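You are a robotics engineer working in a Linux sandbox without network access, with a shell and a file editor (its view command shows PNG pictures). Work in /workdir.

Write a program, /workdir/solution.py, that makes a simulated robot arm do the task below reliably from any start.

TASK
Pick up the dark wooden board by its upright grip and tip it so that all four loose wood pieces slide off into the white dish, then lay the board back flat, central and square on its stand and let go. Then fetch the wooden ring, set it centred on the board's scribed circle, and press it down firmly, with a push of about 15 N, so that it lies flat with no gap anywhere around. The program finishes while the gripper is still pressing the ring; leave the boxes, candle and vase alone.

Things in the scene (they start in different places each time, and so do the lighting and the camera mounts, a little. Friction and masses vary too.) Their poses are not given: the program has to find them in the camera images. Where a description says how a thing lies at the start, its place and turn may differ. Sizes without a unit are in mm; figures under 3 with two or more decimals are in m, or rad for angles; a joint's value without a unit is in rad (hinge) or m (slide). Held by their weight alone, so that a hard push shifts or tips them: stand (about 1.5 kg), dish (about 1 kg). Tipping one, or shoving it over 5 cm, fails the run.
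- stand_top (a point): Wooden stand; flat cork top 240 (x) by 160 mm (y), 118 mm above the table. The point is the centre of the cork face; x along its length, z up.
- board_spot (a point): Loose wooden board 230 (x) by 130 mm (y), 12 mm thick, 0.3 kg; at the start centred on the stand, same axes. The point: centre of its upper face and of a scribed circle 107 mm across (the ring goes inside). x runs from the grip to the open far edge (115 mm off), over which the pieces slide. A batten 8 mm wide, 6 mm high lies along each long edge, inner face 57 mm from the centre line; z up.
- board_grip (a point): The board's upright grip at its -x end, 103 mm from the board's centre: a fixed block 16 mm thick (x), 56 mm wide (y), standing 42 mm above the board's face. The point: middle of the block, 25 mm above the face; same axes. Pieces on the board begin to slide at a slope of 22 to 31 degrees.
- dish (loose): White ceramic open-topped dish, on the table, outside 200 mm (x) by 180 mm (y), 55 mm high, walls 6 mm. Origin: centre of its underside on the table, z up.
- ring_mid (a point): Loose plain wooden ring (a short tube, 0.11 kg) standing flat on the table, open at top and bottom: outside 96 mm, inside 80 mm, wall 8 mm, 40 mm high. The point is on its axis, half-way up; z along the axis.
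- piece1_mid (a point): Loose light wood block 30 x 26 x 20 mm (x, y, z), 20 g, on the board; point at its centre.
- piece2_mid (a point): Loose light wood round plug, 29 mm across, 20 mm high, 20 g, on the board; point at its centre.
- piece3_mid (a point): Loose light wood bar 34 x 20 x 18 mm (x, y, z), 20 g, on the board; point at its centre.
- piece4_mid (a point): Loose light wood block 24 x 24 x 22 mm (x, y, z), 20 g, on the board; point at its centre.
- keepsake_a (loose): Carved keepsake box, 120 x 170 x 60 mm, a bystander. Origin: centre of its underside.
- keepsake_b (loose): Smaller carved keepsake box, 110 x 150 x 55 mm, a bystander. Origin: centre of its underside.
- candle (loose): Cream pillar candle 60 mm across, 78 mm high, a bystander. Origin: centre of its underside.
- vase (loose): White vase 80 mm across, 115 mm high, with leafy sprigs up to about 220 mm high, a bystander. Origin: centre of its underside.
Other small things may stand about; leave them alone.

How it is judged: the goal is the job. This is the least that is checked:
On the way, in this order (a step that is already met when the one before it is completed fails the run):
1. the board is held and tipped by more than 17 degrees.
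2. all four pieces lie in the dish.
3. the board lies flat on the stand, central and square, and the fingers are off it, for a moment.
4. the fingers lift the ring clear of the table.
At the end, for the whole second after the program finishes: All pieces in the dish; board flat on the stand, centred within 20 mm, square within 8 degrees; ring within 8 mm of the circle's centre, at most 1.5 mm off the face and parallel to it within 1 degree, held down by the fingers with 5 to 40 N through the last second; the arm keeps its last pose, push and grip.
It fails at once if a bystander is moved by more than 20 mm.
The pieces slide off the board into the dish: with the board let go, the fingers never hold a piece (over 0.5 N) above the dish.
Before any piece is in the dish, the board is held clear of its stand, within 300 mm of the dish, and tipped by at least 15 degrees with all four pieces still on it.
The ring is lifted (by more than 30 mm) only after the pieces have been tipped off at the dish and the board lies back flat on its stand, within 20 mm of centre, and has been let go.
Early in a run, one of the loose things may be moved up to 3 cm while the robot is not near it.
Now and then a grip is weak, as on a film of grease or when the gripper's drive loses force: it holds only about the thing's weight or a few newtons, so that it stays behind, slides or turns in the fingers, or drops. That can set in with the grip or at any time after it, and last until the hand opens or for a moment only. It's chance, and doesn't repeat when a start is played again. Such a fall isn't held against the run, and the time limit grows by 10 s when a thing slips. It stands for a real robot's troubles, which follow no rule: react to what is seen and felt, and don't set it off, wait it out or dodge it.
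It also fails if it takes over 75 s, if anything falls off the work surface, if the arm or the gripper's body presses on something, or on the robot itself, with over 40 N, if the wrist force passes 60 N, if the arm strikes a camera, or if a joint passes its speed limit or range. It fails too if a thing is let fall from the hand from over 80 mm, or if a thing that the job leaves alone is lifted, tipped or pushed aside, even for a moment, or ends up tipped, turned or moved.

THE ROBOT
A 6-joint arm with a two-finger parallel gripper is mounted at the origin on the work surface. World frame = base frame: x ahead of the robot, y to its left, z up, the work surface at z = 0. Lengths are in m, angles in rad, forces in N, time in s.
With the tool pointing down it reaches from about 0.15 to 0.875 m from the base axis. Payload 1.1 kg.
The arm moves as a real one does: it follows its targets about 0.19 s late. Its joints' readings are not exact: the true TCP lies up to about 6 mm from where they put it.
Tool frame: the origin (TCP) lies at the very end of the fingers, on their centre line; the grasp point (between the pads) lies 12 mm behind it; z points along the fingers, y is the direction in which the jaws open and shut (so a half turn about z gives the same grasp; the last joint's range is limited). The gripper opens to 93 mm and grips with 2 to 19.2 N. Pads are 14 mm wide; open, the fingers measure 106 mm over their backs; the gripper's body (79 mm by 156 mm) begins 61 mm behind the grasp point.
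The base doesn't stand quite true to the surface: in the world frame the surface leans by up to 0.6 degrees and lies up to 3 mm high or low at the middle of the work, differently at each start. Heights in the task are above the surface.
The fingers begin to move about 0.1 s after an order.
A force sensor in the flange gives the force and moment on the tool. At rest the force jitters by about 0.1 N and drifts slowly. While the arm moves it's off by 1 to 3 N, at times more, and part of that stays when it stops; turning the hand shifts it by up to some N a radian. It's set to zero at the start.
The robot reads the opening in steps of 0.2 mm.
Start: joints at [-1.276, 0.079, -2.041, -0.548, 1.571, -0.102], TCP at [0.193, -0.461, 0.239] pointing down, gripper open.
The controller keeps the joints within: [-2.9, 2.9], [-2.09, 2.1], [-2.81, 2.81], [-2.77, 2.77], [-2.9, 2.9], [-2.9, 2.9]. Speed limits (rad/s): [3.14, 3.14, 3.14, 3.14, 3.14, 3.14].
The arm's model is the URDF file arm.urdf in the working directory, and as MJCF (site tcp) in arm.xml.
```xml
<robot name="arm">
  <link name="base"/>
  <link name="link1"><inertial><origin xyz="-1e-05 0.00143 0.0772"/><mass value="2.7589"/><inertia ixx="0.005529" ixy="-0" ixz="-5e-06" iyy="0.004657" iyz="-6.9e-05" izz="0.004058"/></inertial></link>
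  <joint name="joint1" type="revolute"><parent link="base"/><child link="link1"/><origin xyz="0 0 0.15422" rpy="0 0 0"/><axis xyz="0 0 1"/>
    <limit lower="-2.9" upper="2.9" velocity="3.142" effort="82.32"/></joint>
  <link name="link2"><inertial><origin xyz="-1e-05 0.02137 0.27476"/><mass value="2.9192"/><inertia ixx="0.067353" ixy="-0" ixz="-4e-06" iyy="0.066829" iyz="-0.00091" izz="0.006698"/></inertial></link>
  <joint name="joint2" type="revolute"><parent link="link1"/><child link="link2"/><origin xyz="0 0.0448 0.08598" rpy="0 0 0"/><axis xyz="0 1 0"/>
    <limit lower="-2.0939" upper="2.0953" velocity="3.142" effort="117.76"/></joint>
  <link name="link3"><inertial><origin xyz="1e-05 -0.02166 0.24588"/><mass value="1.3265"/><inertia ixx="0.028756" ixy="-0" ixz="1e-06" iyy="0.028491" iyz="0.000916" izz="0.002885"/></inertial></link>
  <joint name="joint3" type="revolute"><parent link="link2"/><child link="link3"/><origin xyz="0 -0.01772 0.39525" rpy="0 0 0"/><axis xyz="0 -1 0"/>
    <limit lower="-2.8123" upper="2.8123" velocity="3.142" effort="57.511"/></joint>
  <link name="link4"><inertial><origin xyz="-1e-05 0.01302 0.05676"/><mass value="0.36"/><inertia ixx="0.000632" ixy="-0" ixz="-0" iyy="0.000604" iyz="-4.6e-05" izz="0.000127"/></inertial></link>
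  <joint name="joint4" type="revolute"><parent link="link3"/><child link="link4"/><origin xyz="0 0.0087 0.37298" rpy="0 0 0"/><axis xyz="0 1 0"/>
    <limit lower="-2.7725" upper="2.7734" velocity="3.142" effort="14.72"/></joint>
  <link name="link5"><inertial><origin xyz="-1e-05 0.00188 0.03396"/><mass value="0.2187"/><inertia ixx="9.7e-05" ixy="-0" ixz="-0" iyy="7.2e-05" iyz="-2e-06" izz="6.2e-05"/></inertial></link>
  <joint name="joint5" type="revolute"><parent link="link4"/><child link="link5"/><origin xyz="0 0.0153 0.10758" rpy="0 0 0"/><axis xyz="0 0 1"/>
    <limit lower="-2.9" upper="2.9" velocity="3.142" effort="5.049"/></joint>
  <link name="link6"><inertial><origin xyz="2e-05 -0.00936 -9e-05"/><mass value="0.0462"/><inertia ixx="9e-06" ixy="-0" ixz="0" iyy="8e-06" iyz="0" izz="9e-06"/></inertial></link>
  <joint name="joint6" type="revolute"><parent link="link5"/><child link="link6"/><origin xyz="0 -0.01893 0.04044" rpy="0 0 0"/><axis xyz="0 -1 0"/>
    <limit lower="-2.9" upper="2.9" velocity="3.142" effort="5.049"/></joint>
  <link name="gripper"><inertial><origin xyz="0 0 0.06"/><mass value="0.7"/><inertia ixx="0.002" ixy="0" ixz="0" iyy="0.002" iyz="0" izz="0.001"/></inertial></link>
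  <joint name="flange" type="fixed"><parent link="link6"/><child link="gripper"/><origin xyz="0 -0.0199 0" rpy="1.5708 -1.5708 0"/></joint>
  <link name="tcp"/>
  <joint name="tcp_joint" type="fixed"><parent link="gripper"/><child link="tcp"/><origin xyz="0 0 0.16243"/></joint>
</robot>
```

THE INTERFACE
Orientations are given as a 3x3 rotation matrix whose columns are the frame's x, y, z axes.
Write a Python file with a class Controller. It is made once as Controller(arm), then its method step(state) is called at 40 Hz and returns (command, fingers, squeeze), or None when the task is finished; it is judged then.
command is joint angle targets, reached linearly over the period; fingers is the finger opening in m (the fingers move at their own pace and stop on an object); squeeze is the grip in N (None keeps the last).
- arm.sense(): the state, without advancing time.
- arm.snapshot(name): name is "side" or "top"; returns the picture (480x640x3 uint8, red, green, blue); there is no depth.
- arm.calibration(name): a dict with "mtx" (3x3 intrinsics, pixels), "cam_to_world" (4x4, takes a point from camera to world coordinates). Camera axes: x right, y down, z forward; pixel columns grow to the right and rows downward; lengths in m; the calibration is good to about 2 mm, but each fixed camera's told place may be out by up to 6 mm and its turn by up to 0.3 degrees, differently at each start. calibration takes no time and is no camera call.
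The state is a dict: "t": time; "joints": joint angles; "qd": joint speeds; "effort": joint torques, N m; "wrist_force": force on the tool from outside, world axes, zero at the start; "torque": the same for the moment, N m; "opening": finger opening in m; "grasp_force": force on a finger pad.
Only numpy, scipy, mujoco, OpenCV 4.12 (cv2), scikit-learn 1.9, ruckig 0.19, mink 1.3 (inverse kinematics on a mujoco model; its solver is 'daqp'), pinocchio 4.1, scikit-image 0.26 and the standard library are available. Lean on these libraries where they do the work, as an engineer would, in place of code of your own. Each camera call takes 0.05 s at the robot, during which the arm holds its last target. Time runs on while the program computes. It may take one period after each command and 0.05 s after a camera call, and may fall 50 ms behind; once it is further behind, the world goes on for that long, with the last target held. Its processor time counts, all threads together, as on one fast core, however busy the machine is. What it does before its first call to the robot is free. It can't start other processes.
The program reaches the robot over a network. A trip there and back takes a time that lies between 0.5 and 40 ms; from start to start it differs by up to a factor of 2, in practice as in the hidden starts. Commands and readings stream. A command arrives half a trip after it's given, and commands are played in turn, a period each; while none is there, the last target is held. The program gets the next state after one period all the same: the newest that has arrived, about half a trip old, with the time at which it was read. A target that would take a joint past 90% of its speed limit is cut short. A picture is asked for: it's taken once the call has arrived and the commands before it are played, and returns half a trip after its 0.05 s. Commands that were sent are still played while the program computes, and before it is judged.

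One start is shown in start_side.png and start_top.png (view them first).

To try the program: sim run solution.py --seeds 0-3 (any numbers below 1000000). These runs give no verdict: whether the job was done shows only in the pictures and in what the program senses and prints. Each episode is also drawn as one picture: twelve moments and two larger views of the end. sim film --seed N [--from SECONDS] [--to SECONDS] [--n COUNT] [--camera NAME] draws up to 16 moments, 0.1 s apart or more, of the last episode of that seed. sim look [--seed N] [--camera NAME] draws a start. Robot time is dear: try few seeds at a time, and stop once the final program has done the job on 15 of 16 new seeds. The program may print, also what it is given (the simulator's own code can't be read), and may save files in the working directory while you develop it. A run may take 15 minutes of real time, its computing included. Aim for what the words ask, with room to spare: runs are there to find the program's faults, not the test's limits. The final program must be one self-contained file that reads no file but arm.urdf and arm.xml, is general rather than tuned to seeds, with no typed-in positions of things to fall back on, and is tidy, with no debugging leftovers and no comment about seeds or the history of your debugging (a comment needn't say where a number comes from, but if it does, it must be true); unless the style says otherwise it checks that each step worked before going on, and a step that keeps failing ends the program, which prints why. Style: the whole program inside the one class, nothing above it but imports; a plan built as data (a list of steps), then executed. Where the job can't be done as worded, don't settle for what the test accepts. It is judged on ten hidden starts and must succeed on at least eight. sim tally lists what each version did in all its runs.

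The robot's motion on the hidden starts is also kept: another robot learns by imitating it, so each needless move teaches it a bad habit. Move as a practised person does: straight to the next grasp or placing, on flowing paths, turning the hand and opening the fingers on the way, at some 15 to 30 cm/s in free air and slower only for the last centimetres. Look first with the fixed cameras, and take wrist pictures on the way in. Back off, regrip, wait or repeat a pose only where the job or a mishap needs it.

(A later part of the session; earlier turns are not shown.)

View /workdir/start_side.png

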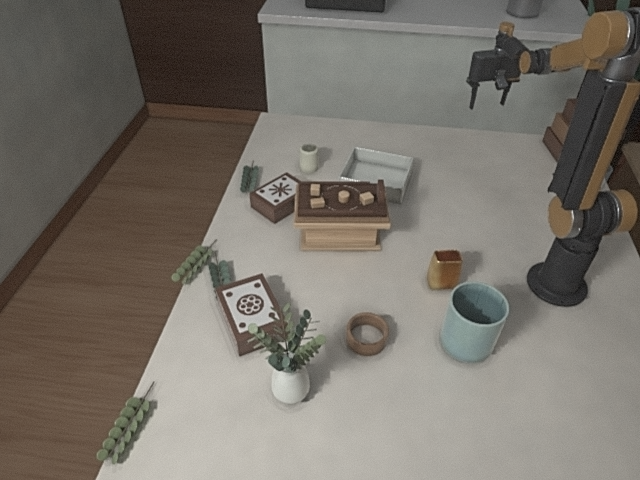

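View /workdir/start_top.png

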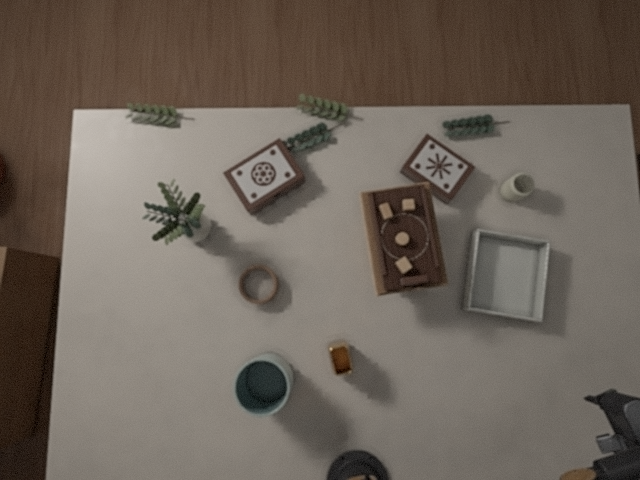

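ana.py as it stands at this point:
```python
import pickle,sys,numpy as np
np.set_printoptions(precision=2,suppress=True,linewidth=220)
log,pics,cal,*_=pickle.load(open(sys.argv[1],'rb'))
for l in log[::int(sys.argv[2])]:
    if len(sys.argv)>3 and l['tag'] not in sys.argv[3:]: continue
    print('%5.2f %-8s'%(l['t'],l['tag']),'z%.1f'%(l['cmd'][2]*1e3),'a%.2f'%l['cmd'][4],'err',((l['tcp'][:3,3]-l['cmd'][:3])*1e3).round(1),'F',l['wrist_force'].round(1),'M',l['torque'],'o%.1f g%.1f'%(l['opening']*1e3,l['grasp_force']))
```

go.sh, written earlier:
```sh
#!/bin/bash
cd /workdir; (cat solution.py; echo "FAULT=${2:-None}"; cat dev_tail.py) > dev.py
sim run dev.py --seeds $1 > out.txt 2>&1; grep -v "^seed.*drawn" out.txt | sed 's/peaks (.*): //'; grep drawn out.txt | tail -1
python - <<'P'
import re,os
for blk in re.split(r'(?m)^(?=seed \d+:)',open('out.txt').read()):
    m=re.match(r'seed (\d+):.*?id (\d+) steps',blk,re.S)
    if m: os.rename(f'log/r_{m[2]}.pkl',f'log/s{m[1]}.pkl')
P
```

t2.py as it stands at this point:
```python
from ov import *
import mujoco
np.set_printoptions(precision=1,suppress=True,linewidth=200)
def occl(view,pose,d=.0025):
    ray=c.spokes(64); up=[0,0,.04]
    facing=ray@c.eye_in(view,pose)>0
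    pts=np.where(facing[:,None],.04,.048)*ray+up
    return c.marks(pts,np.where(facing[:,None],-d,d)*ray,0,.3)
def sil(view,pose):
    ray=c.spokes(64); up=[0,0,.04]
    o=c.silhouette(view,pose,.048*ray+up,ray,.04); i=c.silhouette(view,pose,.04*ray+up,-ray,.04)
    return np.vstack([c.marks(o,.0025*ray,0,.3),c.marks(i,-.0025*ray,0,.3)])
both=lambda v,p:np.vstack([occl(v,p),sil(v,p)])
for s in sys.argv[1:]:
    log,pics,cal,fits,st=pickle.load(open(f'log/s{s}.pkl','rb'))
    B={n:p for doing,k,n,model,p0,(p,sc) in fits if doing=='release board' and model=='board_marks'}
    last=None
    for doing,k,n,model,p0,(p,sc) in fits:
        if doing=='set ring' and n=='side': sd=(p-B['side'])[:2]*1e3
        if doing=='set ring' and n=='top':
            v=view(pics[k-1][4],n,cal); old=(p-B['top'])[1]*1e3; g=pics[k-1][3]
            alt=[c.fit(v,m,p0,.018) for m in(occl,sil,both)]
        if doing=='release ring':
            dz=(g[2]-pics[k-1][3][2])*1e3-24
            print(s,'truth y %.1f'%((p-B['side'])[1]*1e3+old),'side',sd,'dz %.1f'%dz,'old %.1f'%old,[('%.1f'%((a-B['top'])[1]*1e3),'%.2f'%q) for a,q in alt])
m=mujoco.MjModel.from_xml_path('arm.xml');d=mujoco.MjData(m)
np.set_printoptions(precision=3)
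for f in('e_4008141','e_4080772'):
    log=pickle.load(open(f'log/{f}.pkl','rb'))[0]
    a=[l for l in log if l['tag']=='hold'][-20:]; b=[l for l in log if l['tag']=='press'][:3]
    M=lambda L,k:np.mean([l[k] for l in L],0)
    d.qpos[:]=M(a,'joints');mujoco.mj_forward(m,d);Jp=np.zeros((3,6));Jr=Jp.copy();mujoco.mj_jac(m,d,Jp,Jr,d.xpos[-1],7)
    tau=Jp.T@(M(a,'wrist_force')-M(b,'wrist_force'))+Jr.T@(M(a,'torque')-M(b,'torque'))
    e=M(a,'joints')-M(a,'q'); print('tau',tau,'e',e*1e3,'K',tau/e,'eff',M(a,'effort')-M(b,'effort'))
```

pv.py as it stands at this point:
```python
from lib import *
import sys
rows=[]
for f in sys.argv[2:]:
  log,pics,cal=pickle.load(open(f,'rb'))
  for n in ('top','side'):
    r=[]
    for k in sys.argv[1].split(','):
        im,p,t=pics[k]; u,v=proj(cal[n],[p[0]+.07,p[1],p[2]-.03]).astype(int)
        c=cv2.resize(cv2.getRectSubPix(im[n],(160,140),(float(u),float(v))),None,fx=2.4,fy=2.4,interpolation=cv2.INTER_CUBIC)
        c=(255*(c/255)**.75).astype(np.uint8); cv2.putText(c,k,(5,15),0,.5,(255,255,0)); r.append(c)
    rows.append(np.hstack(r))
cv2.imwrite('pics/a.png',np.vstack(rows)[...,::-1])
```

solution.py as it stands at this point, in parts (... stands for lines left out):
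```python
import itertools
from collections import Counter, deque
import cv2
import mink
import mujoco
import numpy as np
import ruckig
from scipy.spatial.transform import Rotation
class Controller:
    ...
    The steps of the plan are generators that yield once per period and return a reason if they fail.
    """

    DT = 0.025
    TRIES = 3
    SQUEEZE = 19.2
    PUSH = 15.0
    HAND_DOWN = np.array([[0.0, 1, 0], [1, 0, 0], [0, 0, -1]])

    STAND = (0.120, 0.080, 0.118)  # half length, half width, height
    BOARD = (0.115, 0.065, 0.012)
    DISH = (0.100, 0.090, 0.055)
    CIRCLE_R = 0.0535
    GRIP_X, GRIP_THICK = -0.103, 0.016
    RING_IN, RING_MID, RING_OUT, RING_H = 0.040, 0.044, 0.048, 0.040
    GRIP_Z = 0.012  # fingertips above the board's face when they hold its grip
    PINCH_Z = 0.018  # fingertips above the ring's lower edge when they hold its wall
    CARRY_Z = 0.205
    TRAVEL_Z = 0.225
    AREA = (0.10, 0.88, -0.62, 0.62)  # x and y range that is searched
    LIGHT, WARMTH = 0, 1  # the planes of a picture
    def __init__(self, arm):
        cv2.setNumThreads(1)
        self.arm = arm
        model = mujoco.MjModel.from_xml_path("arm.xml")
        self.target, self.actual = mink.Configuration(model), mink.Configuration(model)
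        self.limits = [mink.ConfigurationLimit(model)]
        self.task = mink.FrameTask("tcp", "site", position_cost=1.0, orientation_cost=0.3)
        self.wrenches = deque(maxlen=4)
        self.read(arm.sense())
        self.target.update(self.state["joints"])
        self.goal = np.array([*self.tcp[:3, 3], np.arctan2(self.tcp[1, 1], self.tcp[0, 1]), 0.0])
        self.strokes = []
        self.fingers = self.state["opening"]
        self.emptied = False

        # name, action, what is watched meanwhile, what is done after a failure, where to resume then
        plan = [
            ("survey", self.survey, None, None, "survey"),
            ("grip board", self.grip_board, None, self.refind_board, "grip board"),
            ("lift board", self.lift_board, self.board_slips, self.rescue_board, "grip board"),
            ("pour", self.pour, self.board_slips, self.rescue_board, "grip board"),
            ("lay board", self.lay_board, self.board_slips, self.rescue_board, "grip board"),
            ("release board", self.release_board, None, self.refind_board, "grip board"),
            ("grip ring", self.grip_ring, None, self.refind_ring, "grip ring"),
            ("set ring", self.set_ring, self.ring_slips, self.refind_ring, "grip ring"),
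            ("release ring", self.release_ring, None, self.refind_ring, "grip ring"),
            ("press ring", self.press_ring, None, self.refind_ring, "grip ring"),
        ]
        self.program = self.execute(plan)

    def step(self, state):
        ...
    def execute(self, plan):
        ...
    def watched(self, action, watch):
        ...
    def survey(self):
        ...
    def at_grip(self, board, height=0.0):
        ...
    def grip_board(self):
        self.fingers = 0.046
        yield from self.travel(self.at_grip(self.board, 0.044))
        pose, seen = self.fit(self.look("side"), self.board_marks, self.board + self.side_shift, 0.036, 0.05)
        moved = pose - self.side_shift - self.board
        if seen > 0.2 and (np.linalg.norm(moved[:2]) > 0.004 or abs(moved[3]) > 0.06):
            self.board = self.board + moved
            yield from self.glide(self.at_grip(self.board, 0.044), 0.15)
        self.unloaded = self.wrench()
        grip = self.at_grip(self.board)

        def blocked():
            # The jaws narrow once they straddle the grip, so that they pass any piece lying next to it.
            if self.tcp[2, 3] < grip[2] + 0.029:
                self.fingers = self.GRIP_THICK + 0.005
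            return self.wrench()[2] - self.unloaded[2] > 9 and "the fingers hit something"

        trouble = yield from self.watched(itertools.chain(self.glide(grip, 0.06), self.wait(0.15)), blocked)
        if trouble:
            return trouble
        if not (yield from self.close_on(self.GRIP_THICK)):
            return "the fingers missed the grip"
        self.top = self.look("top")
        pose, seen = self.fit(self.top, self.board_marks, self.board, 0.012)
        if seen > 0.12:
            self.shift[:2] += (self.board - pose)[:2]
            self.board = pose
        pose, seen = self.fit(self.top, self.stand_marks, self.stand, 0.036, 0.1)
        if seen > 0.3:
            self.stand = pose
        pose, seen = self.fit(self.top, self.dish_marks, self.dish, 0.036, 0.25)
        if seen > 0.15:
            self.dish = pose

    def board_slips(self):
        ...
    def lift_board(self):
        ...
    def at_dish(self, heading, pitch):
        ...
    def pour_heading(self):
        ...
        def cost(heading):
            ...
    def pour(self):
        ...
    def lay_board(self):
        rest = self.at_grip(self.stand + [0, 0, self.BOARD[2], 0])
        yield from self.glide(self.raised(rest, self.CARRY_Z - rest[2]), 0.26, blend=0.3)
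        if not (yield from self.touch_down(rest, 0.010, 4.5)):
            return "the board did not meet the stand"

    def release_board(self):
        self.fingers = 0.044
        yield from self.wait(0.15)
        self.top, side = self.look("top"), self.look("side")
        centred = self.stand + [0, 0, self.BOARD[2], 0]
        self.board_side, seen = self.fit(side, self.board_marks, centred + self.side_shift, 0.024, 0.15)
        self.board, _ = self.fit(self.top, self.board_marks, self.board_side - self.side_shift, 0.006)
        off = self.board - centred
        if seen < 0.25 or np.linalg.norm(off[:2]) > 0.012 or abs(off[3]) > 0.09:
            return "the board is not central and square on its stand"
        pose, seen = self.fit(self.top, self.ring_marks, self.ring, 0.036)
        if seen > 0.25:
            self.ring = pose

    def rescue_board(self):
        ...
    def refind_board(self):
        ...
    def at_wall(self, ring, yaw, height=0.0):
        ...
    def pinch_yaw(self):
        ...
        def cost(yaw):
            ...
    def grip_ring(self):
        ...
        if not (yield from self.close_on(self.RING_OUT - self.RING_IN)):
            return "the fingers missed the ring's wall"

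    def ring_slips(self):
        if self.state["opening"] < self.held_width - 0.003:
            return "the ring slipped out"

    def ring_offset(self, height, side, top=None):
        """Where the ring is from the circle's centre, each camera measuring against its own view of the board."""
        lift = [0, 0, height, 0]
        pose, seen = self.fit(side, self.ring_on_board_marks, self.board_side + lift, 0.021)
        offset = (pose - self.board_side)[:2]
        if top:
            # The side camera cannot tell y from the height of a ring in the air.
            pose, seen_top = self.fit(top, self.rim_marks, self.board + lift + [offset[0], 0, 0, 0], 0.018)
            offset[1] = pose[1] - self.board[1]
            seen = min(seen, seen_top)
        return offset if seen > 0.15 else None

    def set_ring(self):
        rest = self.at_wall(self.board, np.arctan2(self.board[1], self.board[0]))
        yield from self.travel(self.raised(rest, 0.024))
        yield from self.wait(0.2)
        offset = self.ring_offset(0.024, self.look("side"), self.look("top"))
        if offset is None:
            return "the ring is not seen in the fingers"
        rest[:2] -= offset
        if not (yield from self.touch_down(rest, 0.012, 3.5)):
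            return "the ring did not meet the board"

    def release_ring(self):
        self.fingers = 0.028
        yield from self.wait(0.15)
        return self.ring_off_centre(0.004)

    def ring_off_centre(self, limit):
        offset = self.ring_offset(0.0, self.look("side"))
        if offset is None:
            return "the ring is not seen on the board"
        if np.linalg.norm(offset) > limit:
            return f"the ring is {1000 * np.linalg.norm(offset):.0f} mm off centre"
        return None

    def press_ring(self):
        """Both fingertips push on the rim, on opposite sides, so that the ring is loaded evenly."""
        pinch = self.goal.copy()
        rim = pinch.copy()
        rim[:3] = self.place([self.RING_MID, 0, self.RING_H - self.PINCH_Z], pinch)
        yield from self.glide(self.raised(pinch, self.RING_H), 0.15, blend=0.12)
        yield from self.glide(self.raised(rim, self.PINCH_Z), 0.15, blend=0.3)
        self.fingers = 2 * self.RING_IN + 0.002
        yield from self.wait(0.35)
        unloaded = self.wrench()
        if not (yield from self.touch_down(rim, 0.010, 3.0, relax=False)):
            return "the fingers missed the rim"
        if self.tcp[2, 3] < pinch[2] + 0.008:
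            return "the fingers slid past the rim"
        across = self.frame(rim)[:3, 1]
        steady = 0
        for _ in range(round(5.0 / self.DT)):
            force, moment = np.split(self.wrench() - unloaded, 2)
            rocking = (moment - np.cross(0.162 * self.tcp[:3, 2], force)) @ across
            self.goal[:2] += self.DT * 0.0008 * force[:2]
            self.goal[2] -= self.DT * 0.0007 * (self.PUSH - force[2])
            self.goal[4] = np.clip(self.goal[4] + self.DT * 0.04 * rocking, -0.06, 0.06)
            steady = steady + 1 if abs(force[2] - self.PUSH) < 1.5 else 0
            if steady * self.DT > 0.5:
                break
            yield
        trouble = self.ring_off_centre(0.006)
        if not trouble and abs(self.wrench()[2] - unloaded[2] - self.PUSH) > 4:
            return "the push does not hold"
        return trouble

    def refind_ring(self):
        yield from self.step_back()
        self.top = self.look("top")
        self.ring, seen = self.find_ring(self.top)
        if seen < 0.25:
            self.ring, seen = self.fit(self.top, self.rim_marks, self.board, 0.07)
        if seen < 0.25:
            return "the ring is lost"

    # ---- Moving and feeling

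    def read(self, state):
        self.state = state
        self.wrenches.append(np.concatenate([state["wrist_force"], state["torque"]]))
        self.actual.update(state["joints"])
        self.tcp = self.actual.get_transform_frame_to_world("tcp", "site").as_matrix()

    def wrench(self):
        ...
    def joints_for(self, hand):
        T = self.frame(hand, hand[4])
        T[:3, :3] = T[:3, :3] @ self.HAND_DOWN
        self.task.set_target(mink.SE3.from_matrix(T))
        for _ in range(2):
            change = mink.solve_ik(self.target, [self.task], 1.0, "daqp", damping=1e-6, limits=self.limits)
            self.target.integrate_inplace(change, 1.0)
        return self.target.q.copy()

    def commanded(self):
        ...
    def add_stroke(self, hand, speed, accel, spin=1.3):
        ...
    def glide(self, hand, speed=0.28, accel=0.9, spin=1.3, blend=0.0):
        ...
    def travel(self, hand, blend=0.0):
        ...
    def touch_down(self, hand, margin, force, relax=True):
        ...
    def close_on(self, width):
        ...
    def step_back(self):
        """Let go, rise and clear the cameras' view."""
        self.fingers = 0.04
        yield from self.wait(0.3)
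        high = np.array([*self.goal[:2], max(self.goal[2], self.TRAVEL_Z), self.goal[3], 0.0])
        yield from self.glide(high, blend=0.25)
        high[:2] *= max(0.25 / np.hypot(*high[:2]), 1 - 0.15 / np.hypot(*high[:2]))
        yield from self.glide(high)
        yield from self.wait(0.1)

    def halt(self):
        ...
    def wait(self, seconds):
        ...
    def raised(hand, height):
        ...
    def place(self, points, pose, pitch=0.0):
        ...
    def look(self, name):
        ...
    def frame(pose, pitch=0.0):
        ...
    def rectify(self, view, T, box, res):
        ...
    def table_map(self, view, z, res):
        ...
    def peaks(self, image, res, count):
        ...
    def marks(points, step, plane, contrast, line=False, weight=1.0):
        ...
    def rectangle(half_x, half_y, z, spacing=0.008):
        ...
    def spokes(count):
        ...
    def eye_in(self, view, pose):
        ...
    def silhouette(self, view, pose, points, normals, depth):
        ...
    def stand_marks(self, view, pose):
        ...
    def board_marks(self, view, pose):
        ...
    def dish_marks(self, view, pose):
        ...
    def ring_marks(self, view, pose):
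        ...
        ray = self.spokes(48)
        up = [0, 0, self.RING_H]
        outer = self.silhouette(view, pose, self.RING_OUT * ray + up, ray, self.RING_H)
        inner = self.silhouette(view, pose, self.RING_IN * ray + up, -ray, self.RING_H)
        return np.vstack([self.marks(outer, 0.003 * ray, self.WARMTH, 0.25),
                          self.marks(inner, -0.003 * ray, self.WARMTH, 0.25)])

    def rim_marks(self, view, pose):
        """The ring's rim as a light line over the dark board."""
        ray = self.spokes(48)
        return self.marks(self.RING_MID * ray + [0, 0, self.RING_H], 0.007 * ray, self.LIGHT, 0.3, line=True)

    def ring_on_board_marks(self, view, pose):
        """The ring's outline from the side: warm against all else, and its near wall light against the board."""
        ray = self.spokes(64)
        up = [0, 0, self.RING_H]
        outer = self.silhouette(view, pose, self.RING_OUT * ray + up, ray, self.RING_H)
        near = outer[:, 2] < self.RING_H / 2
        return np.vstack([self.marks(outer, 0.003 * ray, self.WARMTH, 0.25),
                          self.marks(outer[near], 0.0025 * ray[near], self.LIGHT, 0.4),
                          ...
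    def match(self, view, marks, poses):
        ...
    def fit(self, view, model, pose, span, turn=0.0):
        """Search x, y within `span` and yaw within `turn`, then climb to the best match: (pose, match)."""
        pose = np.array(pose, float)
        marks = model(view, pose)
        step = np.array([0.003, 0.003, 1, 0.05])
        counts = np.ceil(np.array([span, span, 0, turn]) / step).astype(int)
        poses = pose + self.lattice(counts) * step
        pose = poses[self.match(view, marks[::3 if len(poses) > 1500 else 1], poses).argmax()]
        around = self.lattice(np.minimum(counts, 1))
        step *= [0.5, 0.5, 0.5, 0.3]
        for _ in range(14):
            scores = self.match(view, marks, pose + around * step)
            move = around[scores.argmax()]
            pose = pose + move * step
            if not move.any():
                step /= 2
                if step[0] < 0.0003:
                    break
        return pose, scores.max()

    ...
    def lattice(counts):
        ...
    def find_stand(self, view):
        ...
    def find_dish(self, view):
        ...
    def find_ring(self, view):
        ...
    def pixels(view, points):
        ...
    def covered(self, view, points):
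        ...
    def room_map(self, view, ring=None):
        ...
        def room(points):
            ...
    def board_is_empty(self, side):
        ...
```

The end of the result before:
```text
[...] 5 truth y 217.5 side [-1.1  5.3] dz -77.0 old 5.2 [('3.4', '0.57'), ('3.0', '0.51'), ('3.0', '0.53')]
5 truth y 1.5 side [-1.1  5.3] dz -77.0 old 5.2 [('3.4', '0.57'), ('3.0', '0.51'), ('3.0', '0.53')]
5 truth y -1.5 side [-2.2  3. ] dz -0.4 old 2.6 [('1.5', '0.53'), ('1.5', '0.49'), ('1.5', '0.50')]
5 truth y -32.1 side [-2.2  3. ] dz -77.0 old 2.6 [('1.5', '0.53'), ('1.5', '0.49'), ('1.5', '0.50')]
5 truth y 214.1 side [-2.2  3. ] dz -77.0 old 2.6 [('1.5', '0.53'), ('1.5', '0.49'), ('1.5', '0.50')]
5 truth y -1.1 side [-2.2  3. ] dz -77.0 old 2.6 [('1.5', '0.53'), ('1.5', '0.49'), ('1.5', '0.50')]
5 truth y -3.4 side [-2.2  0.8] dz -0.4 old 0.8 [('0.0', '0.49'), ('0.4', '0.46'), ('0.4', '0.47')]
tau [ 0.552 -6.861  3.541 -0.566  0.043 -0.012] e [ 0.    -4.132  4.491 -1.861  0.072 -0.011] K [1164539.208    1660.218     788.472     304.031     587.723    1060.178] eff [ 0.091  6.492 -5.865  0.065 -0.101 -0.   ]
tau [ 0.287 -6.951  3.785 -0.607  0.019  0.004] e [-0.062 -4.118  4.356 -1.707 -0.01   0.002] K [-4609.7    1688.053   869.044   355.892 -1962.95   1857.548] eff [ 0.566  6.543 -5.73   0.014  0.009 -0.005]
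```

```bash
cd /workdir; sed -n '1,/^both/p' t2.py > t3.py; cat >> t3.py <<'E'
def sidem(view,pose,which):
    ray=c.spokes(64); up=[0,0,.04]
    outer=c.silhouette(view,pose,.048*ray+up,ray,.04); near=outer[:,2]<.02
    M={'wn':c.marks(outer[near],.003*ray[near],1,.25),'wf':c.marks(outer[~near],.003*ray[~near],1,.25),
       'ln':c.marks(outer[near],.0025*ray[near],0,.4),'li':c.marks(.04*ray[near]+up,-.0025*ray[near],0,.4),
       'lb':c.marks(.04*ray[~near],-.0025*ray[~near],0,.4)}
    return np.vstack([M[k] for k in which])
rows=[]
for s in sys.argv[1:]:
    log,pics,cal,fits,st=pickle.load(open(f'log/s{s}.pkl','rb'))
    B={n:p for doing,k,n,model,p0,(p,sc) in fits if doing=='release board' and model=='board_marks'}
    r=[]
    for doing,n,t,g,im in pics:
        if doing not in('release ring','set ring','press ring'): continue
        v=view(im,n,cal); b=B[n]+[0,0,.024*(doing=='set ring'),0]
        if n=='top':
            R=[c.fit(v,m,b,.018) for m in (c.rim_marks,occl,sil)]
            if doing!='set ring': r.append(tile(im,n,cal,'rim_marks',R[1][0],doing,w=60,z=7))
        else: R=[c.fit(v,lambda v,p:sidem(v,p,w),b,.012) for w in(['wn'],['wf'],['ln'],['li'],['lb'])]
        print(s,doing,n,*[(p-B[n])[:2]*1e3 for p,q in R])
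    rows+=r
cv2.imwrite('pics/a.png',np.hstack(rows)[...,::-1])
E
python t3.py 3 4 5
```

View /workdir/pics/a.png

```text
3 set ring side [-3.  13.1] [-4.1  7.9] [-2.6  3.4] [-3.4  3.8] [0.8 4.1]
3 set ring top [-3.7  5.2] [-4.5  5.2] [-1.9  4.5]
3 release ring side [0.4 2.6] [-2.2 -0.8] [ 2.6 -6.4] [ 3.  -4.1] [ 7.5 -6. ]
3 release ring top [ 2.2 -0.8] [ 4.1 -2.6] [ 4.9 -3. ]
3 set ring side [-2.6 10.5] [-4.5  4.5] [-3.8  0. ] [-3.7  1.1] [ 0.7 -0.4]
3 set ring top [-6.   2.3] [0.8 1.1] [0.4 0.8]
3 release ring side [0.4 3. ] [-1.9  0.4] [ 2.6 -6.7] [ 3.4 -4.5] [ 5.6 -6.7]
3 release ring top [ 2.6 -0.8] [ 4.1 -3. ] [ 4.9 -3.4]
3 set ring side [-2.6 11.2] [-4.9  6.7] [-2.6  1.5] [-3.4  2.3] [-2.2  3.8]
3 set ring top [-3.8  4.5] [-2.6  3.4] [1.1 1.9]
3 release ring side [0.4 2.6] [-1.1 -1.5] [ 4.1 -7.9] [ 3.4 -5.2] [ 6.7 -6.7]
4 set ring side [-1.5  2.3] [-7.5  1.5] [-0.8 -6. ] [-1.9 -5.3] [-0.4 -4.5]
4 set ring top [-3.7 -1.1] [-0.7 -1.5] [ 0.4 -1.1]
4 release ring side [0.8 3.8] [-4.5  6. ] [ 1.9 -4.1] [ 2.3 -1.9] [ 2.2 -1.9]
4 press ring side [1.1 3.8] [-2.3  4.1] [ 4.5 -3.8] [ 5.3 -0.8] [ 4.5 -2.3]
5 set ring side [-3.  12.8] [-9.  10.1] [-3.7  3.4] [-2.6  2.6] [2.6 1.1]
5 set ring top [-1.1  5.2] [0.7 3.4] [1.9 3. ]
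5 release ring side [0.4 2.3] [-5.2  3.4] [ 2.3 -6.7] [ 1.9 -3.4] [ 2.6 -2.6]
5 release ring top [ 1.9 -0.4] [ 2.6 -1.9] [ 3.4 -2.6]
5 set ring side [-3.4 10.5] [-10.9   6.4] [-2.6  0.8] [-3.8  1.1] [ 3.  -1.1]
5 set ring top [-1.9  2.6] [-0.8  1.5] [1.5 1.5]
5 release ring side [0.7 2.3] [-4.5  4.5] [ 2.6 -7.1] [ 2.6 -3.8] [ 2.6 -2.6]
5 release ring top [ 2.2 -0.4] [ 3.  -1.5] [ 4.1 -2.3]
5 set ring side [-3.   7.9] [-10.5   5.2] [-3.  -1.1] [-4.5 -1.5] [-0.7  1.1]
5 set ring top [-1.9  0.8] [-0.4  0. ] [0.4 0.4]
5 release ring side [0.7 2.3] [-4.5  4.5] [ 2.6 -7.1] [ 3.  -3.4] [ 2.6 -2.6]
```

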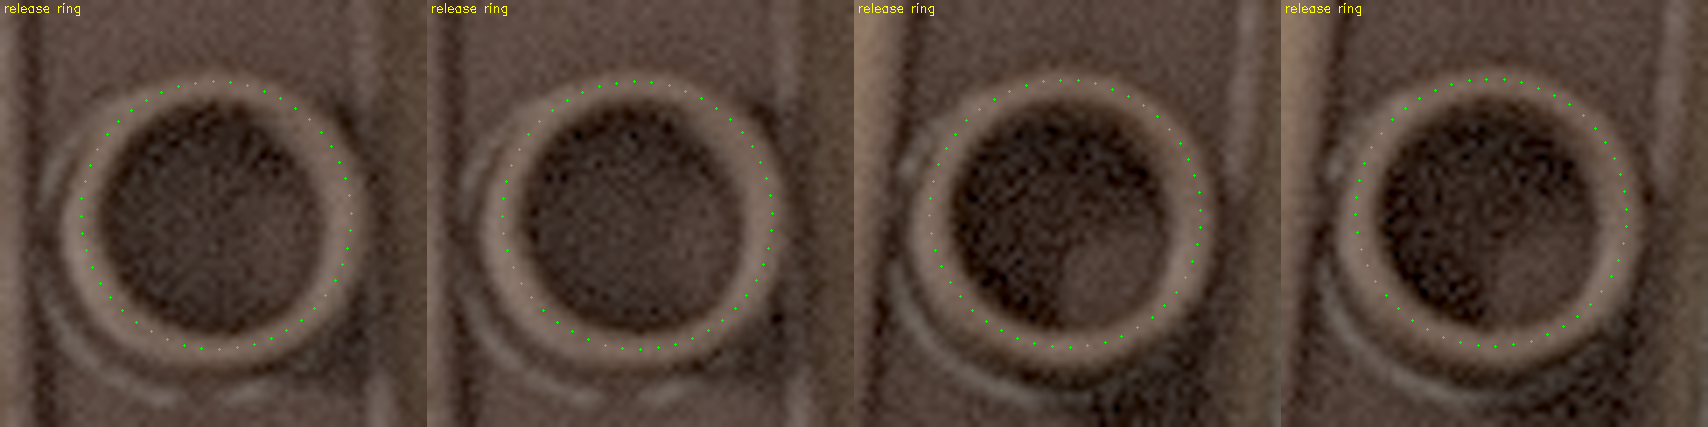

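```bash
cd /workdir; cat > t4.py <<'E'
exec(open('t3.py').read().split('rows=[]')[0])
def view2(im,n,cal):
    v=view(im,n,cal); f=cv2.GaussianBlur(im.astype(np.float32),(0,0),.6); med=np.median(f[200:400:4,200:500:4])
    t=(f[...,0]-f[...,2])/med
    v['planes']=np.vstack([t*2,t*1.5]); return v
T=[]
for s in sys.argv[1:]:
    log,pics,cal,fits,st=pickle.load(open(f'log/s{s}.pkl','rb'))
    B={n:p for doing,k,n,model,p0,(p,sc) in fits if doing=='release board' and model=='board_marks'}
    r=[]
    for doing,n,t,g,im in pics:
        if doing not in('release ring','set ring','press ring'): continue
        v=view2(im,n,cal); b=B[n]+[0,0,.024*(doing=='set ring'),0]
        if len(r)<3: r.append(cv2.resize(cv2.getRectSubPix(v['planes'][:480]*300,(80,80),tuple(proj(cal[n],b[:3]))),None,fx=5,fy=5,interpolation=cv2.INTER_CUBIC))
        if n=='top': R=[c.fit(v,m,b,.018) for m in (c.rim_marks,occl,sil)]
        else: R=[c.fit(v,lambda v,p:sidem(v,p,w),b,.012) for w in(['wf'],['ln'],['li'],['lb'],['wf','ln','li','lb'])]
        print(s,doing,n,*[(p-B[n])[:2]*1e3 for p,q in R],'%.2f'%R[-1][1])
    T.append(np.hstack(r))
cv2.imwrite('pics/a.png',np.vstack(T).clip(0,255).astype(np.uint8))
E
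python t4.py 3 4 5
```

View /workdir/pics/a.png

```text
3 set ring side [-2.6  8.2] [-1.9  1.1] [-3.8  5.6] [11.6  1.1] [-2.6  5.2] 0.16
3 set ring top [-2.6  1.5] [-22.9  24.8] [0.  0.4] 0.11
3 release ring side [ 3.  -1.5] [ 4.9 -9.8] [ 3.  -2.6] [ 22.5 -11.3] [ 3.  -4.1] 0.13
3 release ring top [ 3.4 -1.9] [ 5.3 -4.1] [ 5.2 -4.5] 0.32
3 set ring side [-2.6  4.9] [-1.9 -1.1] [-3.4  3.4] [16.1 -2.3] [-2.6  2.3] 0.15
3 set ring top [-4.5 -0.8] [-19.1  22.5] [-1.1 -1.1] 0.12
3 release ring side [ 3.  -1.5] [  5.3 -10.5] [ 3.4 -2.6] [-20.2 -16.1] [ 3.8 -4.9] 0.13
3 release ring top [ 3.4 -1.9] [ 5.3 -4.1] [ 5.2 -4.5] 0.33
3 set ring side [-2.6  7.5] [-1.9 -0.4] [-3.   4.5] [13.1  0. ] [-3.4  3.8] 0.15
3 set ring top [-4.9  0.4] [-24.7  27. ] [-0.4 -0.4] 0.12
3 release ring side [ 3.4 -2.3] [  5.6 -12. ] [ 3.4 -3.4] [-19.1 -17.6] [ 3.4 -6. ] 0.13
4 set ring side [-1.1 -2.6] [-0.7 -6.8] [-1.9 -3.8] [ 1.9 -5.6] [-1.1 -4.5] 0.25
4 set ring top [-1.9 -2.6] [-1.1 -2.6] [ 0.4 -2.3] 0.19
4 release ring side [1.5 1.1] [ 3.  -6.4] [ 1.9 -0.8] [ 2.6 -6. ] [ 1.9 -2.6] 0.21
4 press ring side [3.7 1.9] [ 4.5 -6.8] [5.3 0.4] [ 3.7 -6. ] [ 4.5 -1.5] 0.19
5 set ring side [0.8 9. ] [-0.8  0.4] [-2.6  3. ] [-4.9  4.9] [-1.5  4.1] 0.17
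5 set ring top [-2.6  2.6] [-1.1  2.6] [-0.4  2.3] 0.17
5 release ring side [3.8 1.5] [ 3.  -8.6] [ 1.1 -3.4] [ 0.4 -4.9] [ 1.5 -3.8] 0.15
5 release ring top [ 1.9 -1.1] [ 3.8 -3.4] [ 4.1 -3.4] 0.37
5 set ring side [0.8 8.2] [-1.9 -0.8] [-3.   2.3] [17.6 -6.8] [-2.2  2.6] 0.16
5 set ring top [-4.1  0. ] [-2.2  0.4] [-1.1  0. ] 0.15
5 release ring side [3.8 1.5] [ 3.4 -9.4] [ 1.9 -3.8] [ 0.4 -6. ] [ 1.9 -4.1] 0.15
5 release ring top [ 2.3 -1.5] [ 4.1 -3.8] [ 4.5 -3.8] 0.37
5 set ring side [-0.8  4.9] [-1.9 -3.4] [-3.4 -0.8] [19.1 -9.4] [-2.2  0. ] 0.16
5 set ring top [-3.8 -2.3] [-19.5  22.1] [-0.4 -1.9] 0.13
5 release ring side [3.8 1.5] [  3.8 -10.1] [ 1.5 -3.4] [ 0.4 -4.9] [ 1.5 -4.1] 0.15
```

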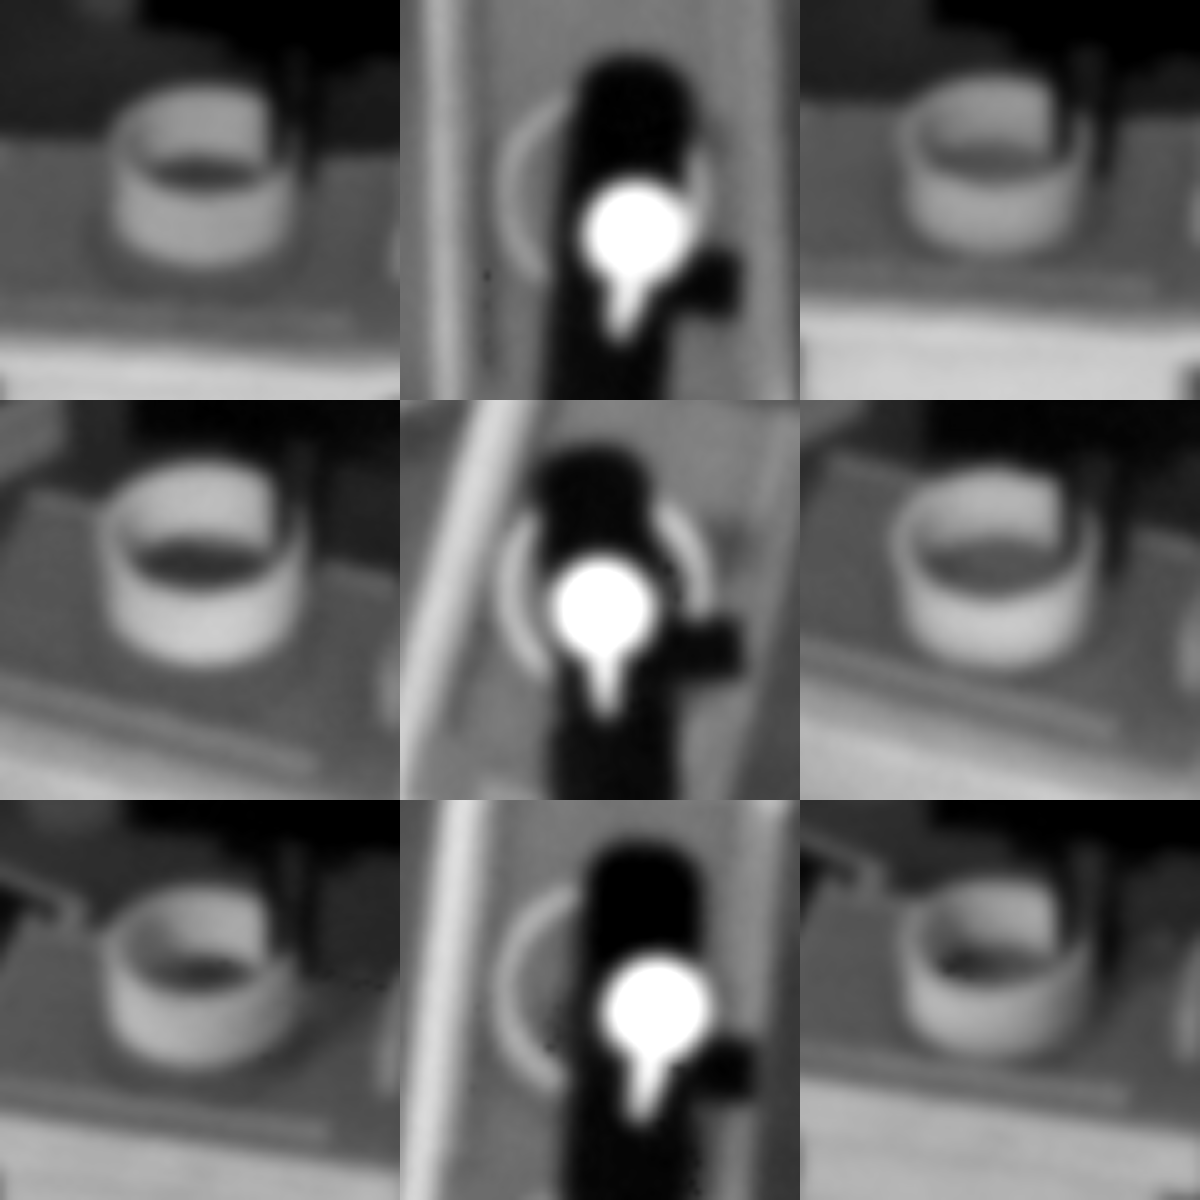

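```bash
cd /workdir; cat > ed.py <<'E'
class Ed:
    def __init__(s,f='/workdir/solution.py'): s.f=f; s.t=open(f).read()
    def rep(s,a,b):
        assert s.t.count(a)==1,(s.t.count(a),a); s.t=s.t.replace(a,b)
    def fn(s,name,new):
        import re
        m=re.search(r'(?ms)^    def %s\(.*?(?=^    (?:def |@|# ----)|\Z)'%name,s.t); assert m,name
        s.t=s.t[:m.start()]+(new.strip('\n')+'\n\n' if new else '')+s.t[m.end():]
    def save(s): open(s.f,'w').write(s.t.rstrip()+'\n')
E
python - <<'E'
from ed import *
e=Ed()
e.fn('rim_marks','''
    def rim_marks(self, view, pose):
        """The ring's light rim over the dark board: those of its edges that hide the wall below them."""
        ray = self.spokes(64)
        near = (ray @ self.eye_in(view, pose) > 0)[:, None]
        points = np.where(near, self.RING_IN, self.RING_OUT) * ray + [0, 0, self.RING_H]
        return self.marks(points, np.where(near, -0.0025, 0.0025) * ray, self.LIGHT, 0.3)
''')
e.rep("np.array([span, span, 0, turn])","np.array([*np.broadcast_to(span, 2), 0, turn])")
e.fn('ring_offset','''
    def ring_offset(self, height):
        """Where the ring is from the circle's centre, each camera measuring against its own view of the board.

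        The side camera gives x; it cannot tell y from height, so y comes from the top camera.
        """
        side, top = self.look("side"), self.look("top")
        pose, seen_side = self.fit(side, self.ring_on_board_marks, self.board_side + [0, 0, height, 0], 0.021)
        x = pose[0] - self.board_side[0]
        pose, seen_top = self.fit(top, self.rim_marks, self.board + [x, 0, height, 0], (0, 0.018))
        return (pose - self.board)[:2] if min(seen_side, seen_top) > 0.18 else None
''')
e.rep('self.ring_offset(0.024, self.look("side"), self.look("top"))','self.ring_offset(0.024)')
e.rep('self.ring_offset(0.0, self.look("side"))','self.ring_offset(0.0)')
e.rep("self.touch_down(rest, 0.012, 3.5)","self.touch_down(rest, 0.008, 2.5)")
e.rep("self.touch_down(rest, 0.010, 4.5)","self.touch_down(rest, 0.006, 4.0)")
e.rep('''        yield from self.wait(0.15)
        return self.ring_off_centre(0.004)''','''        yield from self.wait(0.1)
        return self.ring_off_centre(0.005)''')
e.rep("self.ring_off_centre(0.006)","self.ring_off_centre(0.0065)")
e.rep("self.touch_down(rim, 0.010, 3.0, relax=False)","self.touch_down(rim, 0.009, 2.5)")
e.rep('''            self.goal[:2] += self.DT * 0.0008 * force[:2]
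            self.goal[2] -= self.DT * 0.0007 * (self.PUSH - force[2])
            self.goal[4] = np.clip(self.goal[4] + self.DT * 0.04 * rocking, -0.06, 0.06)
''','''            self.push = np.clip(self.push + self.DT * 2.0 * (self.PUSH - force[2]), 0, 2 * self.PUSH)
            self.goal[:2] += self.DT * 0.0003 * force[:2]
            self.goal[4] = np.clip(self.goal[4] + self.DT * 0.025 * rocking, -0.04, 0.04)
''')
e.rep('''        return self.target.q.copy()''','''        # The joints are springs: winding them up along J'F pushes straight down without shoving sideways.
        jacobian = self.target.get_frame_jacobian("tcp", "site")[:3]
        return self.target.q + jacobian.T @ (-self.push * T[2, :3]) / self.STIFFNESS''')
e.rep("        self.emptied = False\n","        self.push = 0.0\n        self.emptied = False\n")
e.rep("    HAND_DOWN =","    STIFFNESS = np.array([1670.0, 1670, 820, 330, 330, 330])  # N m per rad\n    HAND_DOWN =")
e.fn('touch_down','''
    def touch_down(self, hand, margin, force):
        """Lower the hand, slowly from `margin` above the expected pose, until it feels `force`."""
        unloaded = self.wrench()
        strokes = itertools.chain(self.glide(self.raised(hand, margin), 0.12, blend=0.05),
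                                  self.glide(self.raised(hand, -0.02), 0.016), self.wait(0.2))
        touched = yield from self.watched(strokes, lambda: self.state["wrist_force"][2] - unloaded[2] > force
                                          and self.wrench()[2] - unloaded[2] > force / 2)
        if touched:
            self.goal[2] = self.tcp[2, 3] + 0.0005
        return touched
''')
e.rep('''        self.fingers = 0.04
        yield from self.wait(0.3)
''','''        self.push = 0.0
        self.fingers = max(self.fingers, 0.04)
        yield from self.wait(0.3)
''')
e.fn('refind_ring','''
    def refind_ring(self):
        """Find the ring on the board or on the table; the side camera confirms which of the two."""
        yield from self.step_back()
        self.top, side = self.look("top"), self.look("side")
        on_board = self.fit(self.top, self.rim_marks, self.board, 0.075)
        for (pose, seen), model in ((on_board, self.ring_on_board_marks), (self.find_ring(self.top), self.ring_marks)):
            if seen > 0.25 and self.fit(side, model, pose + self.side_shift, 0.009)[1] > 0.15:
                self.ring = pose
                return None
        return "the ring is not found standing on the board or the table"
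''')
e.save()
E
./go.sh 2-7;  python ana.py log/s4.pkl 4 'press ring' | tail -22
```

```text
seed 2: ran (27.94 s, 0.08 s of it while the program computed)
  {'wrist_N': 16.3, 'joint_speed': 0.32}
  printed:
     off set ring [0.  7.1]
     off release ring [ 1.5 -0.4]
     off press ring [1.5 0. ]
    Done after 26.5 s.
    id 3995575 steps {'survey': 0.0, 'grip board': 0.3, 'lift board': 4.4, 'pour': 5.0, 'lay board': 9.9, 'release board': 13.0, 'grip ring': 13.1, 'set ring': 17.1, 'release ring': 21.8, 'press ring': 21.9}
seed 3: ran (28.99 s, 0.08 s of it while the program computed)
  {'wrist_N': 17.65, 'joint_speed': 0.34}
  printed:
     off set ring [-4.1  4.5]
     off release ring [ 1.5 -1.5]
     off press ring [ 2.2 -1.9]
    Done after 27.5 s.
    id 4022509 steps {'survey': 0.0, 'grip board': 0.3, 'lift board': 4.5, 'pour': 5.1, 'lay board': 10.4, 'release board': 13.7, 'grip ring': 13.9, 'set ring': 17.8, 'release ring': 22.2, 'press ring': 22.3}
seed 4: ran (26.96 s, 0.11 s of it while the program computed)
  {'wrist_N': 14.88, 'joint_speed': 0.29}
  printed:
     off set ring [-0.4 -1.5]
     off release ring [1.1 0.8]
     off press ring [1.5 0.8]
    Done after 25.4 s.
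    id 3988609 steps {'survey': 0.0, 'grip board': 0.2, 'lift board': 4.6, 'pour': 5.2, 'lay board': 10.2, 'release board': 13.4, 'grip ring': 13.6, 'set ring': 16.9, 'release ring': 21.0, 'press ring': 21.1}
seed 5: ran (26.84 s, 0.08 s of it while the program computed)
  {'wrist_N': 17.65, 'joint_speed': 0.36}
  printed:
     off set ring [-2.6  4.5]
     off release ring [ 0.4 -2.3]
     off press ring [ 0.7 -1.9]
    Done after 25.4 s.
    id 4005413 steps {'survey': 0.0, 'grip board': 0.3, 'lift board': 4.3, 'pour': 5.0, 'lay board': 9.9, 'release board': 12.8, 'grip ring': 12.9, 'set ring': 16.6, 'release ring': 20.3, 'press ring': 20.4}
seed 6: ran (27.41 s, 0.05 s of it while the program computed)
  {'wrist_N': 14.55, 'joint_speed': 0.34}
  printed:
     off set ring [-1.1 -3. ]
     off release ring [-0.4 -0.4]
     off press ring [ 0.  -0.8]
    Done after 25.9 s.
    id 4364356 steps {'survey': 0.0, 'grip board': 0.2, 'lift board': 4.4, 'pour': 5.0, 'lay board': 9.9, 'release board': 12.9, 'grip ring': 13.1, 'set ring': 17.1, 'release ring': 21.6, 'press ring': 21.7}
seed 7: ran (26.82 s, 0.08 s of it while the program computed)
  {'wrist_N': 15.39, 'joint_speed': 0.33}
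  printed:
     off set ring [-1.5  1.9]
     off release ring [1.5 0.4]
     off press ring [1.9 0.4]
    Done after 25.4 s.
    id 3813155 steps {'survey': 0.0, 'grip board': 0.2, 'lift board': 4.3, 'pour': 4.9, 'lay board': 9.7, 'release board': 12.7, 'grip ring': 12.9, 'set ring': 16.7, 'release ring': 20.9, 'press ring': 21.0}
6 run
seed 7 drawn, picture: /workdir/pics/film_32_7.png
23.25 press ring z170.3 a0.00 err [ 0.1 -0.   3.9] F [5.3 2.8 1. ] M [ 0.09 -0.17  0.08] o82.0 g0.0
23.35 press ring z168.7 a0.00 err [ 0.  -0.   3.8] F [5.6 2.9 0.5] M [ 0.1  -0.16  0.06] o82.0 g0.0
23.45 press ring z172.1 a-0.00 err [ 0.5  0.  -0.5] F [4.  2.4 6.1] M [0.05 0.38 0.07] o82.0 g2.7
23.55 press ring z172.1 a0.00 err [ 1.2  0.  -0.4] F [3.8 2.7 7.8] M [0.04 0.53 0.05] o82.0 g3.7
23.65 press ring z172.1 a0.00 err [ 1.1  0.1 -0.5] F [5.9 2.7 7.7] M [0.06 0.12 0.08] o82.0 g3.9
23.75 press ring z172.1 a0.00 err [ 0.9  0.  -0.6] F [6.7 2.7 8.1] M [ 0.04 -0.02  0.07] o82.0 g4.0
23.85 press ring z172.1 a0.00 err [ 0.8  0.  -0.6] F [8.3 2.5 8. ] M [ 0.06 -0.34  0.08] o82.0 g3.8
23.95 press ring z172.1 a0.00 err [ 0.6  0.  -0.7] F [7.9 2.9 9. ] M [ 0.07 -0.3   0.08] o82.0 g4.3
24.05 press ring z172.1 a0.00 err [ 0.4  0.1 -0.7] F [8.1 3.1 9.5] M [ 0.09 -0.3   0.07] o82.0 g4.6
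24.15 press ring z172.1 a0.00 err [ 0.3  0.1 -0.8] F [ 8.   2.9 10.2] M [ 0.08 -0.32  0.08] o82.0 g5.0
24.25 press ring z172.1 a0.00 err [ 0.1  0.1 -0.8] F [ 8.6  2.7 10.7] M [ 0.08 -0.32  0.07] o82.0 g5.2
24.35 press ring z172.1 a0.00 err [-0.1  0.1 -0.9] F [ 8.4  3.  11.2] M [ 0.1  -0.34  0.09] o82.0 g5.4
24.45 press ring z172.1 a0.00 err [-0.2  0.  -0.9] F [ 8.5  3.4 11.3] M [ 0.1  -0.35  0.07] o82.0 g5.5
24.55 press ring z172.1 a0.01 err [-0.4  0.  -0.9] F [ 8.9  3.  11.3] M [ 0.11 -0.4   0.07] o82.0 g5.6
24.65 press ring z172.1 a0.01 err [-0.5  0.  -0.9] F [ 8.9  3.4 11.6] M [ 0.11 -0.43  0.06] o82.0 g5.7
24.75 press ring z172.1 a0.01 err [-0.7  0.  -0.9] F [ 8.6  3.2 11.8] M [ 0.12 -0.47  0.06] o82.0 g5.8
24.85 press ring z172.1 a0.01 err [-0.7  0.  -1. ] F [ 7.8  3.6 13.3] M [ 0.14 -0.35  0.06] o82.0 g6.5
24.95 press ring z172.1 a0.01 err [-0.7 -0.  -1. ] F [ 6.8  3.3 13.7] M [ 0.13 -0.32  0.07] o82.0 g6.9
25.05 press ring z172.1 a0.01 err [-0.7 -0.  -1. ] F [ 6.6  3.2 14.3] M [ 0.12 -0.27  0.06] o82.0 g7.2
25.15 press ring z172.1 a0.01 err [-0.7 -0.  -1. ] F [ 5.8  3.1 15. ] M [ 0.12 -0.27  0.07] o82.0 g7.3
25.25 press ring z172.1 a0.01 err [-0.7 -0.  -1. ] F [ 5.8  2.8 14.7] M [ 0.12 -0.26  0.06] o82.0 g7.4
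25.35 press ring z172.1 a0.01 err [-0.7 -0.  -1. ] F [ 6.2  3.4 15. ] M [ 0.12 -0.25  0.06] o82.0 g7.4
```

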